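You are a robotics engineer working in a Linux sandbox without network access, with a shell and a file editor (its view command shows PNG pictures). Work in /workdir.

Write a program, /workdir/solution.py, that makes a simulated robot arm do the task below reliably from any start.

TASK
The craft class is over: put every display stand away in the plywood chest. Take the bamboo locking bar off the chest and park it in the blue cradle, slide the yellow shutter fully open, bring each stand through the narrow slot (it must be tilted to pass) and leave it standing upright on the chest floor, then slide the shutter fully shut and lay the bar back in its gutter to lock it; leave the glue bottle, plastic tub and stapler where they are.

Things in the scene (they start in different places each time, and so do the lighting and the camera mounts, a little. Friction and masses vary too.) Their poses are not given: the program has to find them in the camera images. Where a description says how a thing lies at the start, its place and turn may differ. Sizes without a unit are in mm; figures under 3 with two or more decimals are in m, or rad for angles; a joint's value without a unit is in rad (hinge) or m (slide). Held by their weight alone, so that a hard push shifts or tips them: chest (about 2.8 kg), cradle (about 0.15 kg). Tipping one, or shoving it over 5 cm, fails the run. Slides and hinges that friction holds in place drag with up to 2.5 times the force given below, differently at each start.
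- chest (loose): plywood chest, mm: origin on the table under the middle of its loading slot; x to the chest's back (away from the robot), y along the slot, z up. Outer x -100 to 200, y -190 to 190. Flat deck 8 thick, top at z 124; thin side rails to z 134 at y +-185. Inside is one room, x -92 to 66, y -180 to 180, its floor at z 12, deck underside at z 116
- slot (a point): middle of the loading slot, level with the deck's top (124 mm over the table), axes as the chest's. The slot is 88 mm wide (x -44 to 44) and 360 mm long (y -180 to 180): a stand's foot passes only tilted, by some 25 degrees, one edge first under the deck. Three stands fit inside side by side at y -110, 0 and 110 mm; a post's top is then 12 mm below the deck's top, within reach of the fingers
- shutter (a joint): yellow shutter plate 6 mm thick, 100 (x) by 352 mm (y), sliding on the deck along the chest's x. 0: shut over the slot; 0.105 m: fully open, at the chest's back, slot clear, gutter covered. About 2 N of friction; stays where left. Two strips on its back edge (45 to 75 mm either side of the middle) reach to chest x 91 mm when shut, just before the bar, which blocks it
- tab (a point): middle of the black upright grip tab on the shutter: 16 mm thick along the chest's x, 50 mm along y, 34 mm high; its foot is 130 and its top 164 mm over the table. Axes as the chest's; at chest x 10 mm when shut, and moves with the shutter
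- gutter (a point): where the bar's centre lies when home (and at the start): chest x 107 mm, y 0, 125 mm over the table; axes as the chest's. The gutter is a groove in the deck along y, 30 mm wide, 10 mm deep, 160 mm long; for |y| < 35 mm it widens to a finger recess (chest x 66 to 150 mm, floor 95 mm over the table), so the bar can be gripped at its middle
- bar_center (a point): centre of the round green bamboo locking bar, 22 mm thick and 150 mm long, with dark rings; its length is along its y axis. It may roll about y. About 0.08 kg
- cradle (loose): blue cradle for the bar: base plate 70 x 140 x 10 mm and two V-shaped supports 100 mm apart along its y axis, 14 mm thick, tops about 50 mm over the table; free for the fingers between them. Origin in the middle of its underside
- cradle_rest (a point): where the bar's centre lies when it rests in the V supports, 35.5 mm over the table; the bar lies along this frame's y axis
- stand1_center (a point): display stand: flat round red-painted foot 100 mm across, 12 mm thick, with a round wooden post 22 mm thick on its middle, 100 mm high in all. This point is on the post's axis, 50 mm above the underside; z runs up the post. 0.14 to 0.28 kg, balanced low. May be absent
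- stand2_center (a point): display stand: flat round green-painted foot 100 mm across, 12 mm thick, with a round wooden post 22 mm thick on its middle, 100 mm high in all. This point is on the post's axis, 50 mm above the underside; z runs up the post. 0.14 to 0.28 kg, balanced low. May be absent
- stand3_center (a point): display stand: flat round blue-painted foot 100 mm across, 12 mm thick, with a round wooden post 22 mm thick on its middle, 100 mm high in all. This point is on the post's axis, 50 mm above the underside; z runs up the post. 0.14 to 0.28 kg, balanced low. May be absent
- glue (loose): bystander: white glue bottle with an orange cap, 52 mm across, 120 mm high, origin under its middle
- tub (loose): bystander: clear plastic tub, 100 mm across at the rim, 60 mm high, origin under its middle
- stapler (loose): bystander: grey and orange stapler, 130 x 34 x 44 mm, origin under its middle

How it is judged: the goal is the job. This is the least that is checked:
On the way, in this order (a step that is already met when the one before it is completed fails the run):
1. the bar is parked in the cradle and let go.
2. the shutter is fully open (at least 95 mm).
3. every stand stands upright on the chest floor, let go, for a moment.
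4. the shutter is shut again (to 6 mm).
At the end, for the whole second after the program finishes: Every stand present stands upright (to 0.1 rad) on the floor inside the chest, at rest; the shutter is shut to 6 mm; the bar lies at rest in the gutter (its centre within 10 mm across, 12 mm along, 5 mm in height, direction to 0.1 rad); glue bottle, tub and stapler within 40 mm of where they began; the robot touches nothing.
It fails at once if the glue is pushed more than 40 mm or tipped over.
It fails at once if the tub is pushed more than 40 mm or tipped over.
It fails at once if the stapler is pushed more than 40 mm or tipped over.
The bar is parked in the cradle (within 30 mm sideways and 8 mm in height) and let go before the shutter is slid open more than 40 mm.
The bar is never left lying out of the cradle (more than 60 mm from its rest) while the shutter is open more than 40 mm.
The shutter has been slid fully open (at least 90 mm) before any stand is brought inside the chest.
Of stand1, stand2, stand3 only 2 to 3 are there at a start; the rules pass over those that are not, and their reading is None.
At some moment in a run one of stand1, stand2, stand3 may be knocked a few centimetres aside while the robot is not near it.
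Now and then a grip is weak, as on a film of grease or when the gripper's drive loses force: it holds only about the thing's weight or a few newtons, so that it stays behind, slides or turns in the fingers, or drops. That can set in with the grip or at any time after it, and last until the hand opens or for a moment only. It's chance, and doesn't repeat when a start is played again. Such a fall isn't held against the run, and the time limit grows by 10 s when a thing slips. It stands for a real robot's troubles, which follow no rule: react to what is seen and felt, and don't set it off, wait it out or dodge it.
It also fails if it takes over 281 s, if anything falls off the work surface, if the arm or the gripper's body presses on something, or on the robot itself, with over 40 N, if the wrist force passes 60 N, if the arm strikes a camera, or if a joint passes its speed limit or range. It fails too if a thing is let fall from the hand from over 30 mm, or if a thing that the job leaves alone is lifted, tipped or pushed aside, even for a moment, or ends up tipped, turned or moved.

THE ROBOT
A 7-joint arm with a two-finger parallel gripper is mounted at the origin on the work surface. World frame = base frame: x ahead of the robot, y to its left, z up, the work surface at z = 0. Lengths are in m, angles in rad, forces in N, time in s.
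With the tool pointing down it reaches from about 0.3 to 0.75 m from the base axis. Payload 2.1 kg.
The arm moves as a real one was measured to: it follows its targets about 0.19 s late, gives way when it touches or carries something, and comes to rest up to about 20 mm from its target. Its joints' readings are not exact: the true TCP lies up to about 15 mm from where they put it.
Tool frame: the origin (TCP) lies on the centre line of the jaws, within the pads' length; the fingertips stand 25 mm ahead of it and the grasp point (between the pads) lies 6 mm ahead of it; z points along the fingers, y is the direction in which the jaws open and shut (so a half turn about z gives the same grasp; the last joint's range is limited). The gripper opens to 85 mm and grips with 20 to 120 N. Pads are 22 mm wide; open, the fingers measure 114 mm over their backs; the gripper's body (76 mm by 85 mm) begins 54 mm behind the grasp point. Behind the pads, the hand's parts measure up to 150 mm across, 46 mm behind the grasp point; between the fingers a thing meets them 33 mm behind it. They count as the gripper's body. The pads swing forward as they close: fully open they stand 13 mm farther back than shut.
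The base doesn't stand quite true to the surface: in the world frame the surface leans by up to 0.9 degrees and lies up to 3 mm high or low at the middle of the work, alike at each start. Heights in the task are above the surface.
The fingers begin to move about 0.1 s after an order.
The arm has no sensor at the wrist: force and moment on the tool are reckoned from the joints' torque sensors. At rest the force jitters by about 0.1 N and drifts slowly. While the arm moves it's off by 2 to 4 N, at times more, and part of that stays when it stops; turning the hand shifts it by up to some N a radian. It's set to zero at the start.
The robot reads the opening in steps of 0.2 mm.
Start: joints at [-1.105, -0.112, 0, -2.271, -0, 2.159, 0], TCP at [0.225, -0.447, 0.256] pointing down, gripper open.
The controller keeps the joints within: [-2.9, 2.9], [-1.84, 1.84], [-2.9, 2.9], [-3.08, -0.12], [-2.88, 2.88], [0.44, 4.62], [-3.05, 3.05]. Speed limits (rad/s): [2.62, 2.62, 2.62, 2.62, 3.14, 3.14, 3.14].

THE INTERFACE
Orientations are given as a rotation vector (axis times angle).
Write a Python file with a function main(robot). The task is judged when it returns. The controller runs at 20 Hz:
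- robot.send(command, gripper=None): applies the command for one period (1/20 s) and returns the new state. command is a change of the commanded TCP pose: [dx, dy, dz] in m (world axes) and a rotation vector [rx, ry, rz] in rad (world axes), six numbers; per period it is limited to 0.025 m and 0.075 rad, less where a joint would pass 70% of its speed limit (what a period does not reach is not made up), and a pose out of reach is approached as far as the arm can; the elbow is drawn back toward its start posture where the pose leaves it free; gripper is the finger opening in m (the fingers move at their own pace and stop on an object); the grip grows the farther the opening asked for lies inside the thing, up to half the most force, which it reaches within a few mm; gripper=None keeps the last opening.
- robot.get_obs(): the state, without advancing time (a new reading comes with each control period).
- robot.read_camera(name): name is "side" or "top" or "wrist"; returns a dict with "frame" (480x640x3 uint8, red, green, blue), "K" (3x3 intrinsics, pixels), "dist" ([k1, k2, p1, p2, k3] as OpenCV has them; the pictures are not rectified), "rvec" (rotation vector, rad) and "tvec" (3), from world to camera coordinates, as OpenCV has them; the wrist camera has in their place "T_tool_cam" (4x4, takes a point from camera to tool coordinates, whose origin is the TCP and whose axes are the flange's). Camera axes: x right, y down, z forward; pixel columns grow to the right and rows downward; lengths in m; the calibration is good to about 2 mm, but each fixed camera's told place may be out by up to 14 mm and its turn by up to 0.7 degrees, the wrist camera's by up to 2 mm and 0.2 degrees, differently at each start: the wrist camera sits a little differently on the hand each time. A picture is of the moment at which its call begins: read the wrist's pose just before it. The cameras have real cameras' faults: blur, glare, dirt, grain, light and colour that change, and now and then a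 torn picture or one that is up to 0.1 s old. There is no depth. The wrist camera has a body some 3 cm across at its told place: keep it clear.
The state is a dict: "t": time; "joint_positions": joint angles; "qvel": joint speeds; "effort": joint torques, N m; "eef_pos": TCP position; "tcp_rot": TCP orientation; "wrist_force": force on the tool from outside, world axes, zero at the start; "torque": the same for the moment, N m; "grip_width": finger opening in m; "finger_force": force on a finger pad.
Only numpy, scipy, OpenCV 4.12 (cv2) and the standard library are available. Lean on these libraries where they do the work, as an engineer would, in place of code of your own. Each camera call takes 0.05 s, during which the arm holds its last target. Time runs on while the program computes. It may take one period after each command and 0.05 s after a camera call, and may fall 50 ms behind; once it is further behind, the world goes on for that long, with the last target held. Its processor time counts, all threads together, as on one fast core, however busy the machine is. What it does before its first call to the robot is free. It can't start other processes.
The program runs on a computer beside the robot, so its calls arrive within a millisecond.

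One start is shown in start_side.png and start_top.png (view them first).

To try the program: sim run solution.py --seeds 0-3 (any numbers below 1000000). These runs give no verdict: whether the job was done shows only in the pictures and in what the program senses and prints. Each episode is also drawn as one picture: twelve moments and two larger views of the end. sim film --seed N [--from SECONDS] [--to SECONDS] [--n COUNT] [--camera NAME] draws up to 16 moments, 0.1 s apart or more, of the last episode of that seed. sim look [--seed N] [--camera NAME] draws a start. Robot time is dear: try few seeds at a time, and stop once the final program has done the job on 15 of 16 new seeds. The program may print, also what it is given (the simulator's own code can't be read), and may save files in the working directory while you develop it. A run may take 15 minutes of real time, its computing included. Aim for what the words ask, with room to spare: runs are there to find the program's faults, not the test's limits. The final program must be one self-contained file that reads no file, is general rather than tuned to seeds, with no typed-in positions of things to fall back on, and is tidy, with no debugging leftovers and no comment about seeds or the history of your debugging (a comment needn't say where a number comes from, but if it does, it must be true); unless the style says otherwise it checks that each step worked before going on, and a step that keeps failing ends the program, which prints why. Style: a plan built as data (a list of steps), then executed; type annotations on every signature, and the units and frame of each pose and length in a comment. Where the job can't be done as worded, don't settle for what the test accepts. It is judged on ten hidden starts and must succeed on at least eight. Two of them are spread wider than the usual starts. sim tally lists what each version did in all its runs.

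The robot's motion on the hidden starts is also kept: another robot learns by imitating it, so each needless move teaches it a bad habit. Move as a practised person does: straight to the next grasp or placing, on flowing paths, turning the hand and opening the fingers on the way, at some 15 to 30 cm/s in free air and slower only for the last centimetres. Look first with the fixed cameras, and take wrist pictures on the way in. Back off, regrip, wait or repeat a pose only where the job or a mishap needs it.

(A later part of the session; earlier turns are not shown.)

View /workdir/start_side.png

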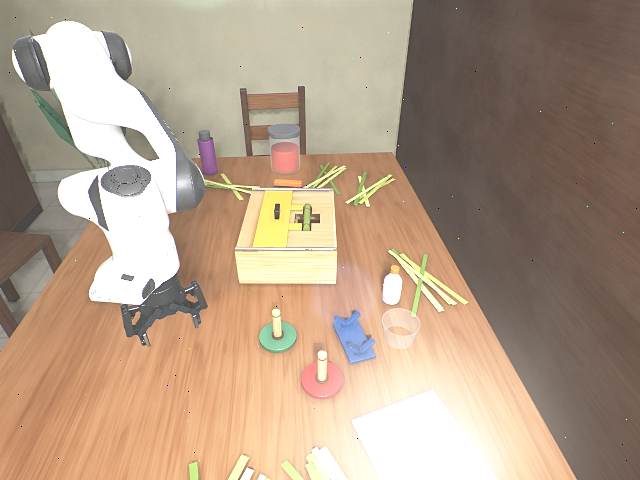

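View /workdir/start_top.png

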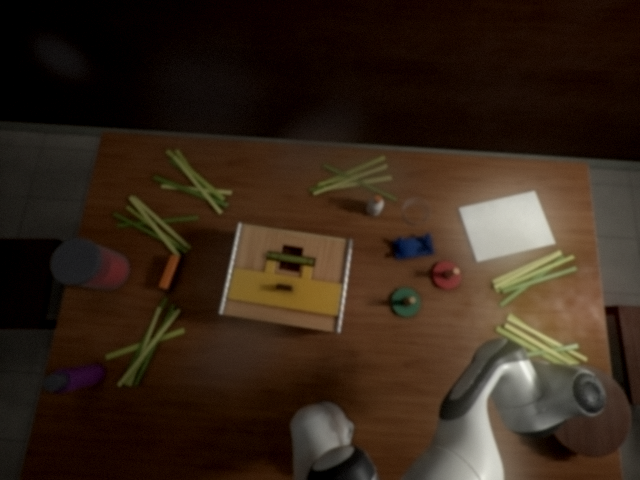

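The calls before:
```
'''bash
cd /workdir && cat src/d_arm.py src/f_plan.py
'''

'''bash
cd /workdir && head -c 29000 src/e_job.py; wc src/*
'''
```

```text
# ------------------------------------------------------------------------------------ arm

PERIOD = 0.05
FAST, BRISK, GENTLE, SLOW = 0.27, 0.16, 0.10, 0.06  # m/s, from free air to the last centimetres
TURN_LENGTH = 0.20  # path length that a turn of the hand counts for, m/rad
SMOOTHING = np.hanning(14)[1:-1] / np.hanning(14).sum()  # rounds the path's corners
# How the arm answers its targets: each one's share in its pose, oldest first, a period apart.
RESPONSE = np.array([-0.01, -0.01, -0.015, -0.015, -0.005, 0.005, 0.035, 0.07, 0.12, 0.175, 0.22, 0.225,
                     0.155, 0.05, 0.0])
JOINT_LAG = np.array([-0.015, 0.04, -0.03, 0.04, -0.025, 0.035, -0.02])  # beyond that response, s
JOINT_DRAG = np.array([0.002, 0.002, 0.0, 0.003, 0.011, 0.011, 0.015])  # how far friction holds back, rad
DRAG_TRAVEL = 0.015  # joint travel over which friction turns round, rad
TRIM_GAIN, TRIM_RATE = 0.2, 2.5  # feedback on what error is left: proportional, integral (1/s)
TRIM_LIMIT = np.array([0.03, 0.03, 0.03, 0.07, 0.07, 0.07])  # m and rad
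MAX_SHIFT, MAX_TURN = 0.02, 0.07  # per period, m and rad
BUMP_FORCE = 18.0  # stops a move through free air, N
PATIENCE = 30  # periods to wait for something that is about to happen
DOWN = pose(roll=np.pi)  # the tool pointing down
# The arm's links (modified Denavit-Hartenberg): length (m), twist (quarter turns), offset (m).
LINKS = [pose(x=length, roll=twist * np.pi / 2) @ pose(z=offset) for length, twist, offset in (
    (0.0, 0, 0.333), (0.0, -1, 0.0), (0.0, 1, 0.316), (0.0825, 1, 0.0), (-0.0825, -1, 0.384),
    (0.0, 1, 0.0), (0.088, 1, 0.0))]
WRIST_TO_TCP = 0.255  # from the last link's origin, m
SPAN_RANGE = (0.24, 0.67)  # `arm_span` that keeps the elbow off its stop and short of straight, m


def jacobian(joints: Array, course: Array) -> Array:
    """Derivatives of the TCP's course (see `Arm`) by the joint angles (rad)."""
    frames = [np.eye(4)]
    for link, angle in zip(LINKS, joints):
        frames.append(frames[-1] @ link @ rigid(np.zeros(3), (0.0, 0.0, angle)))
    axes, origins = np.array(frames)[1:, :3, 2], np.array(frames)[1:, :3, 3]
    turned = pose(yaw=course[3], pitch=course[4])
    course_axes = np.c_[(0.0, 0.0, 1.0), turned[:3, 1], turned[:3, 0]]
    return np.r_[np.cross(axes, course[:3] - origins).T, np.linalg.solve(course_axes, axes.T)]


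def arm_span(tool: Array) -> float:
    """Distance from shoulder to wrist (m) for a TCP pose, which says how far the elbow is bent."""
    shoulder = apply(np.linalg.inv(tool @ pose(z=-WRIST_TO_TCP)), LINKS[0][:3, 3])
    return float(np.hypot(np.hypot(*shoulder[:2]) - LINKS[-1][0, 3], shoulder[2]))


class Setback(Exception):
    """A step went wrong in a way that another try may put right."""


class Contact(Exception):
    """The force on the tool passed the limit set for a path."""


@dataclass(frozen=True)
class Leg:
    """One straight stretch of a path."""
    goal: Callable[[], Array]  # TCP pose, asked for anew each period
    speed: float  # m/s
    opening: float | None = None  # finger opening (m) ordered as the leg begins
    ready: Callable[[], bool] = lambda: True  # the path waits at the goal for this


class Arm:
    """Steers the TCP along smoothed paths and trims away the arm's own tracking error.

    A course is the `coordinates` (m, rad, world frame) of the tool turned the right way up.
    """

    def __init__(self, robot: Any) -> None:
        self.robot = robot
        self.state = robot.get_obs()
        self.sent = self.tool  # the commanded TCP pose
        self.opening = self.width  # the commanded finger opening, m
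        self.trim = np.zeros(6)
        self.drag = np.zeros(7)  # which way friction acts in each joint, -1 to 1
        self.readings = deque([self.state["wrist_force"]], maxlen=3)
        self.bias = np.zeros(3)  # force reading without contact, N, world axes
        self.lead = deque([self.course] * len(SMOOTHING), maxlen=len(SMOOTHING))  # the unsmoothed path
        self.aims = deque([self.course] * len(RESPONSE), maxlen=len(RESPONSE))  # the smoothed path

    @property
    def tool(self) -> Array:
        return rigid(self.state["eef_pos"], self.state["tcp_rot"])

    @property
    def course(self) -> Array:
        return coordinates(self.tool @ DOWN)

    @property
    def expected(self) -> Array:
        """The course the TCP would have now if nothing held it back."""
        return RESPONSE @ np.array(self.aims)

    @property
    def goal(self) -> Array:
        """The TCP pose at which the path so far ends."""
        return pose(*self.lead[-1]) @ DOWN

    @property
    def width(self) -> float:
        return float(self.state["grip_width"])

    def tare(self) -> None:
        self.bias = np.median(self.readings, axis=0)

    def near(self, tool: Array, distance: float) -> bool:
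        """Whether the TCP is within `distance` (m) of this pose."""
        return bool(np.linalg.norm((tool - self.tool)[:3, 3]) < distance)

    def over(self, tool: Array, distance: float) -> bool:
        """Whether the TCP is within `distance` (m) of the line of approach to this pose."""
        return bool(np.linalg.norm(relative(tool, self.tool)[:2, 3]) < distance)

    def lined_up(self, tool: Array, distance: float) -> bool:
        """The same for the smoothed path, which the TCP is about to follow."""
        return bool(np.linalg.norm(relative(tool, pose(*self.aims[-1]))[:2, 3]) < distance)

    def pressed_home(self) -> bool:
        """Whether the TCP has had the time to get to the path's end."""
        return bool(np.linalg.norm((self.expected - self.lead[-1])[:3]) < 0.001)

    def picture(self, camera: str, frames: int = 1) -> View:
        """A view from this camera: the median of so many frames."""
        tool, width = self.tool, self.width
        pictures = [self.robot.read_camera(camera) for _ in range(frames)]
        frame = np.sort([picture["frame"] for picture in pictures], axis=0)[frames // 2] if frames > 1 \
            else pictures[0]["frame"]
        self.catch_up()
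        return make_view({**pictures[0], "frame": frame}, tool, width)

    def catch_up(self) -> None:
        """Account for the periods that passed with the last target held."""
        before, self.state = self.state["t"], self.robot.get_obs()
        self.aims.extend([self.aims[-1]] * round((self.state["t"] - before) / PERIOD))

    def tick(self, lead: Array, trimming: bool = True) -> None:
        """Run one period, with the unsmoothed path at course `lead`."""
        self.catch_up()
        error = self.expected - self.course
        self.trim = np.clip(self.trim + TRIM_RATE * PERIOD * error * trimming, -TRIM_LIMIT, TRIM_LIMIT)
        before = SMOOTHING @ np.array(self.lead)
        self.lead.append(lead)
        aim = SMOOTHING @ np.array(self.lead)
        rates = jacobian(self.state["joint_positions"], self.course)
        travel = np.linalg.pinv(rates) @ (aim - before)
        self.drag += (np.sign(travel) - self.drag) * np.minimum(np.abs(travel) / DRAG_TRAVEL, 1.0)
        allowance = rates @ (JOINT_LAG * travel / PERIOD + JOINT_DRAG * self.drag)
        target = pose(*(aim + allowance + self.trim + TRIM_GAIN * error)) @ DOWN
        shift = (target - self.sent)[:3, 3]
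        turn = Rotation.from_matrix(target[:3, :3] @ self.sent[:3, :3].T).as_rotvec()
        shift *= MAX_SHIFT / max(np.linalg.norm(shift), MAX_SHIFT)
        turn *= MAX_TURN / max(np.linalg.norm(turn), MAX_TURN)
        self.sent[:3, :3] = Rotation.from_rotvec(turn).as_matrix() @ self.sent[:3, :3]
        self.sent[:3, 3] += shift
        self.state = self.robot.send(np.r_[shift, turn], self.opening)
        self.readings.append(self.state["wrist_force"])
        self.aims.append(aim)

    def halt(self, course: Array | None = None) -> None:
        """Drop the rest of the path and stop at `course`, or else where the arm is heading."""
        if course is not None:
            self.aims.extend([course] * len(RESPONSE))
        self.lead.extend([self.aims[-1]] * len(SMOOTHING))

    def follow(self, legs: Sequence[Leg], watch: Callable[[], None] = lambda: None,
               until: Callable[[], bool] = lambda: True, limit: float = BUMP_FORCE) -> bool:
        """Run along the legs, calling `watch` each period; False if a force over `limit` (N) stops it.

        The arm is still under way when the last leg has been laid out, so that the next path
        flows on from it. `until` keeps this call going beyond that, for a short while at most.
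        """
        def advance(leg: Leg) -> float:
            """Go one period toward the leg's goal; returns the periods that were still needed."""
            gap = coordinates(leg.goal() @ DOWN) - self.lead[-1]
            needed = np.linalg.norm(np.r_[gap[:3], TURN_LENGTH * gap[3:]]) / (leg.speed * PERIOD)
            self.tick(self.lead[-1] + gap / (needed if needed > 1.3 else 1.0))
            if np.linalg.norm(np.median(self.readings, axis=0) - self.bias) > limit:
                raise Contact
            watch()
            return needed

        try:
            for leg in legs:
                self.opening = self.opening if leg.opening is None else leg.opening
                waited = 0
                while (needed := advance(leg)) > 1.3 or not leg.ready():
                    waited += needed <= 1.3
                    if waited > PATIENCE:
                        raise Setback("the wrist camera could not make sure of the goal")
            for _ in range(PATIENCE):
                if until():
                    break
                advance(legs[-1])
        except Contact:
            self.halt(self.course)
            return False
        return True

    def go(self, legs: Sequence[Leg], watch: Callable[[], None] = lambda: None,
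           until: Callable[[], bool] = lambda: True) -> None:
        """`follow` a path on which nothing should be touched."""
        if not self.follow(legs, watch, until):
            raise Setback("bumped into something")

    def grip(self, opening: float) -> None:
        """Move the fingers to this opening (m), or as far as they go, with the arm at rest."""
        self.opening = opening
        for count in range(PATIENCE):
            before = self.width
            self.tick(self.lead[-1], trimming=False)
            stopped = count > 3 and abs(self.width - before) < 0.0005
            if stopped or abs(self.width - opening) < 0.008 or (count > 1 and self.state["finger_force"] > 40):
                break


# ----------------------------------------------------------------------------------- plan

ATTEMPTS = 6


@dataclass(frozen=True)
class Step:
    name: str
    action: Callable[[], None]  # checks its own result, and raises Setback if it did not work
    recovery: Callable[[], None] = lambda: None  # makes ready for another try


def make_plan(job: Job) -> list[Step]:
    """The steps for the things that were found. Lengths are in m, in the chest's frame."""
    return [
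        Step("park the bar in the cradle", job.park_bar, job.recover),
        Step("open the shutter", partial(job.slide_shutter, SHUTTER_TRAVEL, 0.005), job.recover),
        *(Step(f"stow the {colour} stand", partial(job.stow_stand, colour), job.recover) for colour in job.stands),
        Step("shut the shutter", partial(job.slide_shutter, 0.0, 0.0035), job.recover),
        Step("lay the bar in the gutter", job.lock_chest, job.recover),
        Step("come to rest", job.finish),
    ]


def execute(job: Job, plan: Sequence[Step]) -> bool:
    """Carry out the steps in turn; False as soon as one keeps failing."""
    for step in plan:
        job.lost = False
        for _ in range(ATTEMPTS):
            try:
                step.action()
                break
            except Setback as setback:
                print(f"Trying to {step.name}: {setback}.")
                step.recovery()
        else:
            print(f"Stopping: could not {step.name} in {ATTEMPTS} tries.")
            return False
    return True


def main(robot: Any) -> None:
    job = Job(robot)
    if execute(job, [Step("find the things", job.survey_scene)]) and execute(job, make_plan(job)):
        print("The stands are put away and the chest is locked.")
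```

```text
# ---------------------------------------------------------------------------------- steps

# TCP poses for the grasps, each in the frame of the thing grasped.
BAR_GRASP = pose(z=0.011, yaw=-np.pi / 2) @ DOWN  # jaws across the bar
TAB_GRASP = pose(TAB_X, 0.0, TAB_TOP, yaw=-np.pi / 2) @ DOWN  # chest frame, shutter shut
POST_GRASP_Z = 0.083  # height of the grasp point on a stand's post, m
MAX_SLANT = 0.35  # how far the hand may lean back from the post, rad
HAND_CORNERS = np.r_[box((-0.02, 0.02), (-0.075, 0.075), (-0.040,)),  # m, tool frame
                     box((-0.038, 0.038), (-0.043, 0.043), (-0.048,))]
NARROW, WIDE, FULLY_OPEN = 0.042, 0.056, 0.085  # finger openings: bar and tab, post, for a free view, m
CLEAR_Z = 0.220  # TCP height over the table at which the empty hand clears everything, m
CARRY_Z = 0.185  # the same for a carried bar's centre or stand's underside, m
LOOKOUT_Z = 0.320  # TCP height over the table for finding a lost thing, m
TOUCH_FORCE = 10.0  # stops a move near or onto things, N
UPRIGHT = 0.1  # the most that an upright stand seems to lean, rad
EMPTY_WIDTH = 0.014  # below this opening the fingers have lost the bar or post, m
FIRM_GRIP = 40.0  # least finger force of a sound grip, N

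# The foot's way through the slot, in the chest's frame: x (m), z (m), and how far the post leans
# to the front (rad). The low edge goes under the front deck, then the stand rights itself.
SLOT_PATH = ((0.029, 0.145, 0.56), (0.012, 0.116, 0.56), (-0.011, 0.1085, 0.50), (-0.015, 0.096, 0.23),
             (-0.011, 0.080, 0.0))

FIXED_CAMERAS = {"side": 0.60, "top": 0.45}  # and the least `survey` quality that counts as a find

# Unit changes of a pose, see `Thing.moved`. SWING turns a stand about the grasp point.
X, Y, Z, ROLL, PITCH, YAW, SLIDE = np.eye(7)
SWING = PITCH - POST_GRASP_Z * X

# A way that a thing may lie: the `rests`, `allowed` and `behind` of `survey`.
Lie = tuple[Sequence[Array], Callable[[Array], Array], Sequence[Thing]]


def leeway(grid: Sequence[tuple[Array, int]], *freedom: Array, resting: bool = True) -> Leeway:
    """From (step, count) pairs to search and the likely errors to fit (m and rad)."""
    return Leeway(np.array([step for step, _ in grid]), tuple(count for _, count in grid), np.array(freedom), resting)


CHEST_ROUGH = leeway([(.005 * X, 8), (.005 * Y, 8), (.01 * Z, 1)],
                     .01 * X, .01 * Y, .01 * Z, .015 * ROLL, .015 * PITCH, .03 * YAW)
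CHEST_KNOWN = leeway([(.004 * X, 4), (.004 * Y, 4)],
                     .01 * X, .01 * Y, .002 * Z, .008 * ROLL, .008 * PITCH, .01 * YAW, .001 * SLIDE)
SHUTTER_MOVED = leeway([(.003 * SLIDE, 35)],
                       .003 * X, .003 * Y, .002 * Z, .005 * ROLL, .005 * PITCH, .01 * YAW, .01 * SLIDE)
CRADLE_ROUGH = leeway([(.005 * X, 8), (.005 * Y, 8)], .01 * X, .01 * Y, .004 * Z, .05 * YAW)
BAR_SEATED = leeway([(.003 * X, 3), (.003 * Y, 7)], .005 * X, .005 * Y, .0005 * Z, .03 * YAW)
BAR_LOOSE = leeway([(.003 * X, 7), (.003 * Y, 7)], .01 * X, .01 * Y, .005 * Z, .05 * ROLL, .1 * YAW)
BAR_HELD = leeway([(.003 * Y, 3)], .002 * X, .005 * Y, .001 * Z, .01 * ROLL, .005 * YAW)
STAND_ROUGH = leeway([(.006 * X, 12), (.006 * Y, 12), (.01 * Z, 1)], .01 * X, .01 * Y, .01 * Z)
STAND_PLACED = leeway([(.004 * X, 3), (.004 * Y, 3)], .005 * X, .005 * Y, .003 * Z, .02 * ROLL, .02 * PITCH)
STAND_ASKEW = leeway([(.004 * X, 3), (.004 * Y, 3), (.006 * Z, 2)],
                     .01 * X, .01 * Y, .01 * Z, .15 * ROLL, .15 * PITCH, resting=False)
STAND_HELD = leeway([(.05 * SWING, 10), (.004 * Z, 7)], .0005 * X, .002 * Y, .005 * Z, .08 * SWING, resting=False)


def raised(matrix: Array, height: float) -> Array:
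    """The pose lifted by `height` (m)."""
    return pose(z=height) @ matrix


def levelled(matrix: Array) -> Array:
    """The pose without its lean."""
    return pose(*matrix[:3, 3], heading(matrix))


def post_grip(slant: float) -> Array:
    """TCP pose on a stand's post, in the stand's frame, with the hand leaning back by `slant` (rad)."""
    return pose(z=POST_GRASP_Z, pitch=slant) @ pose(z=0.006) @ DOWN


def turns(count: int, span: float, rest: Array) -> list[Array]:
    """The pose `rest` turned about the vertical in `count` even steps over `span` (rad)."""
    return [pose(yaw=span * ((k + 0.5) / count - 0.5)) @ rest for k in range(count)]


def handy(thing: Thing) -> Thing:
    """A thing that is alike after a half turn, turned the way that suits the wrist."""
    if -np.pi / 4 <= heading(thing.pose) < 3 * np.pi / 4:
        return thing
    return replace(thing, pose=thing.pose @ pose(yaw=np.pi))


def chest_distance(chest: Thing, points: Array) -> Array:
    """Level distance (m) from world points to the chest's footprint, negative inside."""
    local = apply(np.linalg.inv(levelled(chest.pose)), points)[..., :2]
    beyond = np.maximum((CHEST_X[0], CHEST_Y[0]) - local, local - (CHEST_X[1], CHEST_Y[1]))
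    return np.linalg.norm(np.maximum(beyond, 0.0), axis=-1) + np.minimum(beyond.max(axis=-1), 0.0)


def find(views: dict[str, View], model: Model, rests: Sequence[Array],
         allowed: Callable[[Array], Array], bonus: float = 0.0) -> Thing | None:
    """A thing's rough pose from the fixed cameras, averaged where they agree; see `survey`.

    The quality returned is the margin by which it counts as found, after adding `bonus`.
    """
    found = [replace(thing, quality=thing.quality + bonus - FIXED_CAMERAS[name])
             for name, view in views.items() if (thing := survey(view, model, rests, allowed))]
    best = max(found, key=lambda thing: thing.quality, default=None)
    if best is None or best.quality < 0.0:
        return None
    places = np.array([thing.pose[:3, 3] for thing in found]) - best.pose[:3, 3]
    return replace(best, pose=pose(*places[np.linalg.norm(places, axis=1) < 0.05].mean(axis=0)) @ best.pose)


class Job:
    """What is known about the scene, and the steps that change it."""

    chest: Tracker
    cradle: Tracker
    bar: Tracker  # in the frame of `bar_holder`, or in the world's if that is None
    bar_holder: Tracker | None

    def __init__(self, robot: Any) -> None:
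        self.arm = Arm(robot)
        self.stands: dict[str, Thing] = {}
        self.spots: dict[str, Array] = {}  # the pose in which each last stood on the table
        self.stowed: list[float] = []  # y of the stands in the chest, m, chest frame
        self.held: Tracker | None = None  # the carried thing, in the tool's frame
        self.refuge = self.arm.tool  # TCP pose at which it can safely be put back
        self.way_out: list[Array] = []  # TCP poses that lead it back out of the slot
        self.weak_periods = 0  # how long the grip has been weak
        self.lost = False  # the present step's thing is not where it was thought to be
        self.last_known = self.arm.tool[:3, 3]  # where it was last seen or felt, m, world frame
        self.looked_at = -1.0  # time of the last wrist picture, s
        self.looked_from = self.arm.tool  # and the TCP pose then

    # ----- looking

    def fixed_views(self) -> dict[str, View]:
        return {name: self.arm.picture(name, frames=3) for name in FIXED_CAMERAS}

    def survey_scene(self) -> None:
        """Find the chest, the cradle and the stands roughly."""
        views = self.fixed_views()
        chest = find(views, CHEST, turns(13, 1.5, pose()), lambda points: points[:, 0] > 0.2, bonus=0.15)
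        if chest is None:
            raise Setback("the chest is not to be seen")
        cradle = find(views, CRADLE, turns(13, np.pi, pose()), lambda points: chest_distance(chest, points) > 0.0)
        if cradle is None:
            raise Setback("the cradle is not to be seen")
        self.chest, self.cradle = Tracker(chest, CHEST_ROUGH), Tracker(handy(cradle), CRADLE_ROUGH)
        self.seat_bar(self.chest, GUTTER)
        stands = {colour: stand for colour, model in STANDS.items()
                  if (stand := find(views, model, [pose()], self.on_table))}
        if len(stands) < 2:
            raise Setback("fewer than two stands are to be seen")
        self.spots = {colour: stand.pose for colour, stand in stands.items()}
        self.stands = dict(sorted(stands.items(), key=lambda item: chest_distance(chest, item[1].pose[:3, 3])))

    def on_table(self, points: Array) -> Array:
        """Which of these world points (m) are free of the chest and the cradle."""
        to_cradle = np.linalg.norm((points - self.cradle.thing.pose[:3, 3])[..., :2], axis=-1)
        return (chest_distance(self.chest.thing, points) > 0.0) & (to_cradle > 0.055)

    def on_chest(self, points: Array) -> Array:
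        return chest_distance(self.chest.thing, points) < 0.0

    def glance(self) -> View | None:
        """A wrist picture, unless the last one is quite fresh."""
        if self.arm.state["t"] - self.looked_at < 0.17:
            return None
        self.looked_at, self.looked_from = self.arm.state["t"], self.arm.tool
        return self.arm.picture("wrist")

    def look_past_load(self, view: View, target: Tracker) -> None:
        """Sight the carried thing, and the thing it is being brought to."""
        target.look(view, ahead=[replace(self.held.thing, pose=self.looked_from @ self.held.thing.pose)])
        self.held.look(view.within(self.looked_from), [target.thing.within(self.looked_from)])

    def seat_bar(self, holder: Tracker, seat: Array) -> None:
        """Expect the bar at pose `seat` in the frame of the chest or the cradle."""
        self.bar_holder, self.bar = holder, Tracker(Thing(BAR, seat), BAR_SEATED)

    def bar_pose(self) -> Array:
        return levelled(self.bar_holder.thing.pose @ self.bar.thing.pose if self.bar_holder else self.bar.thing.pose)

    def look_at_bar(self, view: View) -> None:
        if self.bar_holder is None:
            self.look_at_loose_bar(self.bar, view)
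        elif seen := self.bar_holder.look(view, ahead=[Thing(BAR, self.bar_pose())]):
            self.bar.look(view.within(seen.pose), [seen.within(seen.pose)])

    def look_at_loose_bar(self, bar: Tracker, view: View) -> Thing | None:
        if self.on_chest(bar.thing.pose[:3, 3]):
            return bar.look(view, [self.chest.thing])
        return bar.look(view, [self.cradle.thing], [self.chest.thing])

    def look_at_stand(self, stand: Tracker, view: View) -> Thing | None:
        chest = self.chest.thing
        if self.inside(stand.thing):
            return stand.look(view, [replace(chest, model=ROOM)], [replace(chest, model=DECK)])
        return stand.look(view, [chest] if self.on_chest(stand.thing.pose[:3, 3]) else [])

    def inside(self, stand: Thing) -> bool:
        return bool(self.on_chest(stand.pose[:3, 3]) and stand.within(self.chest.thing.pose).pose[2, 3] < 0.07)

    # ----- moves that the steps share

    def height(self, over_table: float) -> float:
        """World z (m) of a height over the table (m)."""
        return self.chest.thing.pose[2, 3] + over_table

    def at_least(self, tool: Array, over_table: float) -> Array:
        """The TCP pose, lifted if need be to this height over the table (m)."""
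        return raised(tool, max(self.height(over_table) - tool[2, 3], 0.0))

    def holding_at(self, goal: Array) -> Array:
        """The TCP pose that puts the held thing at pose `goal`."""
        return goal @ np.linalg.inv(self.held.thing.pose)

    def reach(self, grasp: Callable[[], Array], opening: float, thickness: float, gate: float,
              look: Callable[[View], None], sure: Callable[[], bool]) -> None:
        """Come in to the TCP pose `grasp` with this `opening` (m) and close on a thing this thick (m).

        The hand takes pictures on the way, and goes no nearer than `gate` (m) until it is `sure`.
        """
        def short(distance: float) -> Array:
            return grasp() @ pose(z=-distance)

        def watch() -> None:
            wanted = not (sure() and self.arm.near(grasp(), gate + 0.045))
            if wanted and self.arm.over(grasp(), 0.08) and (view := self.glance()):
                look(view)

        self.lost, self.last_known = False, grasp()[:3, 3]
        legs = []
        if self.arm.over(grasp(), 0.012):
            gate = float(np.clip(-relative(grasp(), self.arm.goal)[2, 3], 0.0, gate))
        else:
            legs.append(Leg(lambda: self.at_least(short(gate + 0.06), CLEAR_Z), FAST, opening))
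        legs.append(Leg(lambda: short(gate), BRISK, opening, lambda: sure() and self.arm.lined_up(grasp(), 0.006)))
        self.arm.go(legs, watch)
        self.arm.tare()
        goal = grasp()
        if not self.arm.follow([Leg(lambda: goal, GENTLE)], until=lambda: self.arm.near(goal, 0.0025),
                               limit=TOUCH_FORCE):
            raise Setback("the fingers met something on the way in")
        self.arm.grip(0.0)
        if abs(self.arm.width - thickness) > 0.004:
            raise Setback("the fingers closed on nothing of the right size")
        self.weak_periods = 0

    def lift(self) -> list[Leg]:
        """Legs that take the held thing straight up to the carrying height."""
        start = self.arm.goal
        rise = max(self.height(CARRY_Z) - (start @ self.held.thing.pose)[2, 3], 0.04)
        return [Leg(lambda: raised(start, 0.02), BRISK), Leg(lambda: raised(start, rise), FAST)]

    def feel_grip(self) -> None:
        """Notice a thing that has gone from the fingers, and count how long the grip is weak."""
        self.weak_periods = self.weak_periods + 1 if self.arm.state["finger_force"] < FIRM_GRIP else 0
        if self.arm.state["finger_force"] > 0.5:
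            self.last_known = self.arm.tool[:3, 3]
        if self.arm.width < EMPTY_WIDTH:
            raise Setback("it slipped out of the fingers")

    def set_down(self, tool: Callable[[], Array], watch: Callable[[], None]) -> float:
        """Lower the held thing until it rests, with the TCP at about pose `tool`; returns the miss (m)."""
        slow_from = float(np.clip((self.arm.goal - tool())[2, 3], 0.0, 0.02))
        self.arm.tare()
        self.arm.follow([Leg(lambda: raised(tool(), slow_from), GENTLE), Leg(lambda: raised(tool(), -0.002), SLOW)],
                        watch, self.arm.pressed_home, TOUCH_FORCE)
        return float(np.linalg.norm((self.arm.tool - tool())[:3, 3]))

    def let_go(self, opening: float, look: Callable[[View], None], done: Callable[[], bool],
               view_from: float = 0.0) -> None:
        """Open to `opening` (m) and withdraw, looking back from `view_from` (m) on until `done`."""
        def watch() -> None:
            if not done() and not self.arm.near(start, view_from) and (view := self.glance()):
                look(view)

        self.held, self.way_out = None, []
        self.arm.grip(opening)
        self.arm.tare()
        start = self.arm.goal
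        self.arm.go([Leg(lambda: self.at_least(raised(start, 0.06), CLEAR_Z), FAST, ready=done)], watch)

    # ----- the bar

    def take_bar(self) -> None:
        def grasp() -> Array:
            return raised(self.bar_pose(), 0.0 if self.bar_holder else 0.004) @ BAR_GRASP

        self.bar.expect(self.bar.leeway)
        self.reach(grasp, NARROW, 2 * BAR_RADIUS, 0.045, self.look_at_bar,
                   lambda: self.bar.confirmed and (self.bar_holder is None or self.bar_holder.confirmed))
        along, _, depth = relative(self.arm.tool, self.bar_pose() @ BAR_GRASP)[:3, 3]
        slope = pose(roll=coordinates(self.bar.thing.pose)[5])
        self.held = Tracker(Thing(BAR, pose(along, 0.0, depth) @ np.linalg.inv(BAR_GRASP) @ slope), BAR_HELD)
        self.refuge = self.arm.goal

    def put_bar(self, holder: Tracker, seat: Array, play: float, rise: float) -> None:
        """Lay the held bar at pose `seat` in the holder's frame.

        It may come to rest up to `play` (m) off along itself, and be felt up to `rise` (m) too high.
        """
        def goal() -> Array:
            return levelled(holder.thing.pose @ seat)

        def above(height: float) -> Array:
            return self.holding_at(raised(goal(), height))

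        def sure() -> bool:
            return holder.confirmed and self.held.confirmed

        def lifting() -> bool:
            return self.arm.near(self.refuge, 0.04) and not self.held.sightings

        def watch() -> None:
            self.feel_grip()
            if self.weak_periods > 2 and lifting():
                raise Setback("the grip is weak")
            wanted = not (sure() and self.arm.near(above(0.0), 0.03))
            if wanted and self.arm.over(above(0.0), 0.05) and (view := self.glance()):
                self.look_past_load(view, holder)

        self.arm.go([*self.lift(), Leg(lambda: self.at_least(above(0.09), CARRY_Z + 0.015), FAST),
                     Leg(lambda: above(0.035), BRISK,
                         ready=lambda: sure() and self.arm.lined_up(above(0.0), 0.003))], watch)
        if self.set_down(partial(above, 0.0), watch) > rise:
            raise Setback("the bar did not go down into its seat")
        self.seat_bar(holder, seat)
        self.let_go(NARROW, self.look_at_bar, lambda: bool(self.bar.sightings), view_from=0.035)
        across, along, up = np.abs(self.bar.thing.pose - seat)[:3, 3]
        if across > 0.007 or along > play or up > 0.005:
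            raise Setback("the bar does not lie in its seat")

    def park_bar(self) -> None:
        """Move the bar into the cradle."""
        if self.lost:
            self.find_bar()
        rough = self.chest.thing
        self.take_bar()
        if not self.cradle.sightings:
            self.cradle = Tracker(self.corrected(self.cradle.thing, rough, self.chest.thing), CRADLE_ROUGH)
        self.cradle.expect(CRADLE_ROUGH)
        self.put_bar(self.cradle, CRADLE_REST, play=0.020, rise=0.013)

    def lock_chest(self) -> None:
        """Move the bar into the gutter."""
        if self.lost:
            self.find_bar()
        self.cradle.expect(CRADLE_ROUGH)
        self.take_bar()
        self.chest.expect(CHEST_KNOWN)
        self.put_bar(self.chest, GUTTER, play=0.006, rise=0.007)

    @staticmethod
    def corrected(thing: Thing, rough: Thing, exact: Thing) -> Thing:
        """A rough estimate, shifted by the error that another thing's turned out to have."""
        return replace(thing, pose=pose(*(exact.pose - rough.pose)[:3, 3]) @ thing.pose)

    # ----- the shutter

    def slide_shutter(self, goal: float, tolerance: float) -> None:
        """Slide the shutter by its tab to the stop at `goal` (m from shut), to within `tolerance` (m)."""
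        def grasp() -> Array:
            chest = self.chest.thing
            return levelled(chest.pose @ pose(chest.shutter) @ TAB_GRASP @ DOWN) @ DOWN

        self.chest.expect(SHUTTER_MOVED if self.lost else CHEST_KNOWN)
        self.reach(grasp, NARROW, 0.016, 0.035, self.chest.look, lambda: self.chest.confirmed)
        start, chest = self.arm.goal, self.chest.thing
        axis = chest.pose[:3, 0] * np.sign(goal - SHUTTER_TRAVEL / 2)
        end = pose(*chest.pose[:3, 0] * (goal - chest.shutter)) @ start
        self.arm.tare()
        self.arm.follow([Leg(lambda: pose(*-0.015 * axis) @ end, BRISK), Leg(lambda: pose(*0.004 * axis) @ end, SLOW)],
                        until=self.arm.pressed_home)
        self.chest.thing = replace(chest, shutter=chest.shutter + chest.pose[:3, 0] @ (self.arm.tool - start)[:3, 3])
        self.chest.expect(SHUTTER_MOVED)
        self.let_go(NARROW, self.chest.look, lambda: bool(self.chest.sightings), view_from=0.02)
        if abs(self.chest.thing.shutter - goal) > tolerance:
            raise Setback("the shutter stopped short")

    # ----- the stands

    def slant_for(self, y: float) -> float:
        """The least slant of the grip (rad) that spares the elbow at the slot at `y` (m, chest frame)."""
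        feet = [self.chest.thing.pose @ pose(x, y, z, pitch=-tilt) for x, z, tilt in SLOT_PATH]
        return next((slant for slant in np.arange(0.0, MAX_SLANT, 0.05)
                     if min(arm_span(foot @ post_grip(slant)) for foot in feet) > SPAN_RANGE[0]), MAX_SLANT)

    def facing(self, stand: Thing, turn: float) -> Array:
        """The stand's pose, spun about its post to face `turn` (rad) off the chest's x axis."""
        yaw = heading(self.chest.thing.pose) + turn
        axis = apply(pose(yaw=-yaw), stand.pose[:3, 2]) if lean(stand.pose) > UPRIGHT else (0.0, 0.0, 1.0)
        return pose(*stand.pose[:3, 3], yaw, np.arctan2(axis[0], axis[2]), -np.arcsin(axis[1]))

    def turn_for(self, stand: Thing, grip: Array) -> float:
        """The least turn of the grasp (rad) that keeps the hand off the chest and within reach."""
        def cost(turn: float) -> float:
            tool = self.facing(stand, turn) @ grip
            crowding = 0.015 - chest_distance(self.chest.thing, apply(tool, HAND_CORNERS)).min()
            stretch = arm_span(raised(tool, CARRY_Z)) - SPAN_RANGE[1]
            return abs(turn) + 200 * max(crowding, 0.0) + 100 * max(stretch, 0.0)

        return 0.0 if self.on_chest(stand.pose[:3, 3]) else min(np.linspace(-np.pi / 2, np.pi / 2, 19), key=cost)

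    def take_stand(self, colour: str, y: float) -> Array:
        """Grasp a stand for the place at `y` (m, chest frame); returns the TCP's pose in its frame."""
        def look(view: View) -> None:
            nonlocal turn
            if self.look_at_stand(tracker, view) and len(tracker.sightings) < 3:
                turn = self.turn_for(tracker.thing, grip)

        stand = self.stands[colour]
        upright = lean(stand.pose) < UPRIGHT
        tracker = Tracker(stand, STAND_ROUGH if upright else STAND_ASKEW)
        grip = post_grip(self.slant_for(y) if upright else 0.0)
        turn = self.turn_for(stand, grip)
        self.reach(lambda: self.facing(tracker.thing, turn) @ grip, WIDE, 2 * POST_RADIUS, 0.055, look,
                   lambda: tracker.confirmed)
        along, _, depth = relative(self.arm.tool, self.facing(tracker.thing, turn) @ grip)[:3, 3]
        self.held = Tracker(replace(stand, pose=pose(along, 0.0, depth) @ np.linalg.inv(grip)), STAND_HELD)
        if upright and self.on_table(tracker.thing.pose[:3, 3]):
            self.spots[colour] = self.facing(tracker.thing, turn)
        self.stands[colour], self.refuge = replace(stand, pose=self.spots[colour]), self.spots[colour] @ grip
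        return grip

    def pass_slot(self, y: float, grip: Array) -> None:
        """Carry the held stand to the slot and through it, at `y` (m, chest frame).

        `grip` is the TCP's pose in the stand's frame as it was grasped.
        """
        def tool(x: float, z: float, tilt: float, aside: float = 0.0) -> Array:
            return self.holding_at(self.chest.thing.pose @ pose(x, y + aside, z, pitch=-tilt))

        def watch() -> None:
            self.feel_grip()
            if self.weak_periods > 2:
                raise Setback("the grip is weak")
            if self.arm.over(tool(0.0, CARRY_Z, 0.0), 0.13) and (view := self.glance()):
                if self.chest.confirmed and coordinates(self.looked_from @ DOWN)[4] < -0.15:
                    self.held.look(view.within(self.looked_from), [self.chest.thing.within(self.looked_from)])
                else:
                    self.look_past_load(view, self.chest)
                slip = self.held.thing.pose @ grip
                if self.held.confirmed and (lean(slip) > 0.14 or abs(slip[2, 3]) > 0.015):
                    raise Setback("the stand has shifted in the fingers")

        def ready() -> bool:
            return self.chest.confirmed and self.held.confirmed and self.arm.near(tool(*SLOT_PATH[0]), 0.035)

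        self.chest.expect(CHEST_KNOWN)
        aside = float(np.clip(relative(self.chest.thing.pose, self.arm.tool)[1, 3] - y, -0.07, 0.07))
        self.arm.go([*self.lift(), Leg(partial(tool, 0.0, CARRY_Z, 0.0, aside), FAST),
                     Leg(partial(tool, *SLOT_PATH[0]), BRISK, ready=ready)], watch)
        self.way_out = [tool(*point) for point in SLOT_PATH[::-1]]
        self.arm.tare()
        if not self.arm.follow([Leg(partial(tool, *point), SLOW) for point in SLOT_PATH[1:]], self.feel_grip,
                               limit=TOUCH_FORCE):
            raise Setback("the stand caught in the slot")

    def free_place(self) -> float:
        """The next stand's y (m, chest frame): at the left of the widest gap, sharing it out evenly."""
        bounds = sorted([-ROOM_Y - FOOT_RADIUS, *self.stowed, ROOM_Y + FOOT_RADIUS])
        right, left = max(zip(bounds, bounds[1:]), key=lambda gap: gap[1] - gap[0])
        count = min(len(self.stands) - len(self.stowed), int((left - right) / (2 * FOOT_RADIUS + 0.002)) - 1)
        if count < 1:
            raise Setback("there is no room left in the chest")
        return left - (left - right) / (count + 1)

    def stow_stand(self, colour: str) -> None:
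        """Stand it on the chest's floor."""
        if self.lost:
            self.find_stand(colour)
        if not self.inside(self.stands[colour]):
            y = self.free_place()
            self.pass_slot(y, self.take_stand(colour, y))
            goal = self.chest.thing.pose @ pose(SLOT_PATH[-1][0], y, FLOOR_Z)
            if self.set_down(partial(self.holding_at, goal), self.feel_grip) > 0.025:
                raise Setback("the stand did not get down to the floor")
            placed = Tracker(replace(self.stands[colour], pose=goal), STAND_PLACED)
            self.let_go(WIDE, partial(self.look_at_stand, placed), lambda: bool(placed.sightings), view_from=0.04)
            self.stands[colour] = placed.thing
        stand = self.stands[colour].within(self.chest.thing.pose)
        if lean(stand.pose) > UPRIGHT:
            raise Setback("the stand is not upright in the chest")
        self.stowed.append(stand.pose[1, 3])

    def finish(self) -> None:
        """Let the arm come to rest."""
        goal = self.arm.goal
        self.arm.go([Leg(lambda: goal, FAST)], until=self.arm.pressed_home)

    # ----- mishaps

    def recover(self) -> None:
        """After a setback: put back what is held, or else get the hand clear of whatever happened."""
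        self.arm.halt()
        grasped = self.held is not None
        if grasped and self.arm.width > EMPTY_WIDTH:
            with suppress(Setback):
                self.put_back()
        if grasped:  # a dropped thing flies on a little
            self.last_known = (self.last_known + self.arm.goal[:3, 3]) / 2
        self.held, self.way_out = None, []
        self.arm.grip(max(self.arm.opening, NARROW))
        self.arm.tare()
        self.lost = not (grasped and self.arm.over(levelled(self.refuge), 0.015))
        if self.lost and self.arm.goal[2, 3] < self.height(LOOKOUT_Z - 0.05):
            clear = self.at_least(self.arm.goal @ pose(z=-0.04), CLEAR_Z)
            self.arm.follow([Leg(lambda: clear, BRISK)])

    def put_back(self) -> None:
        """Take the held thing back the way it came and rest it, ready for a new grip."""
        legs = []
        if self.way_out:
            nearest = np.argmin([np.linalg.norm((tool - self.arm.tool)[:3] * (0.1, 0.1, 0.1, 1.0))
                                 for tool in self.way_out])
            legs += [Leg(partial(np.copy, tool), SLOW) for tool in self.way_out[nearest:]]
        if not self.arm.over(levelled(self.refuge), 0.015):
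            safe_z = CARRY_Z + 0.015 + np.linalg.norm(self.held.thing.pose[:3, 3])
            here = self.way_out[-1] if self.way_out else self.arm.goal
            legs += [Leg(lambda: self.at_least(here, safe_z), BRISK),
                     Leg(lambda: self.at_least(self.refuge, safe_z), FAST)]
        if not self.arm.near(self.refuge, 0.05):
            self.arm.go([*legs, Leg(lambda: raised(self.refuge, 0.05), BRISK)], self.feel_grip)
        self.set_down(lambda: self.refuge, self.feel_grip)

    def lookout(self, point: Array) -> View:
        """Go to look down on a world point (m) from high up, with the fingers wide open."""
        if chest_distance(self.chest.thing, point) < 0.05 and self.chest.thing.shutter > SHUTTER_TRAVEL / 2:
            y = np.clip(relative(self.chest.thing.pose, pose(*point))[1, 3], -ROOM_Y, ROOM_Y)
            tool = levelled(self.chest.thing.pose @ pose(0.05, y, LOOKOUT_Z)) @ DOWN
        else:
            x, y = point[:2] * np.clip(np.linalg.norm(point[:2]), 0.33, 0.70) / np.linalg.norm(point[:2])
            tool = pose(x, y, self.height(LOOKOUT_Z), heading(self.arm.goal)) @ DOWN
        here = self.arm.goal
        self.arm.go([Leg(lambda: self.at_least(here, LOOKOUT_Z - 0.05), FAST), Leg(lambda: tool, FAST, FULLY_OPEN)],
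                    until=self.arm.pressed_home)
        view = self.arm.picture("wrist", frames=3)
        if self.arm.over(self.cradle.thing.pose, 0.15):
            self.cradle.expect(CRADLE_ROUGH)
            self.cradle.look(view)
        return view

    def find_lost(self, model: Model, lies: Sequence[Lie], check: Callable[[Thing, View], Thing | None]) -> Thing:
         69   332  2396 src/a_head.py
  107   651  4796 src/b_models.py
  298  1838 15557 src/c_vision.py
  213  1308 10507 src/d_arm.py
  595  3666 32043 src/e_job.py
   45   190  1729 src/f_plan.py
 1327  7985 67028 total
```

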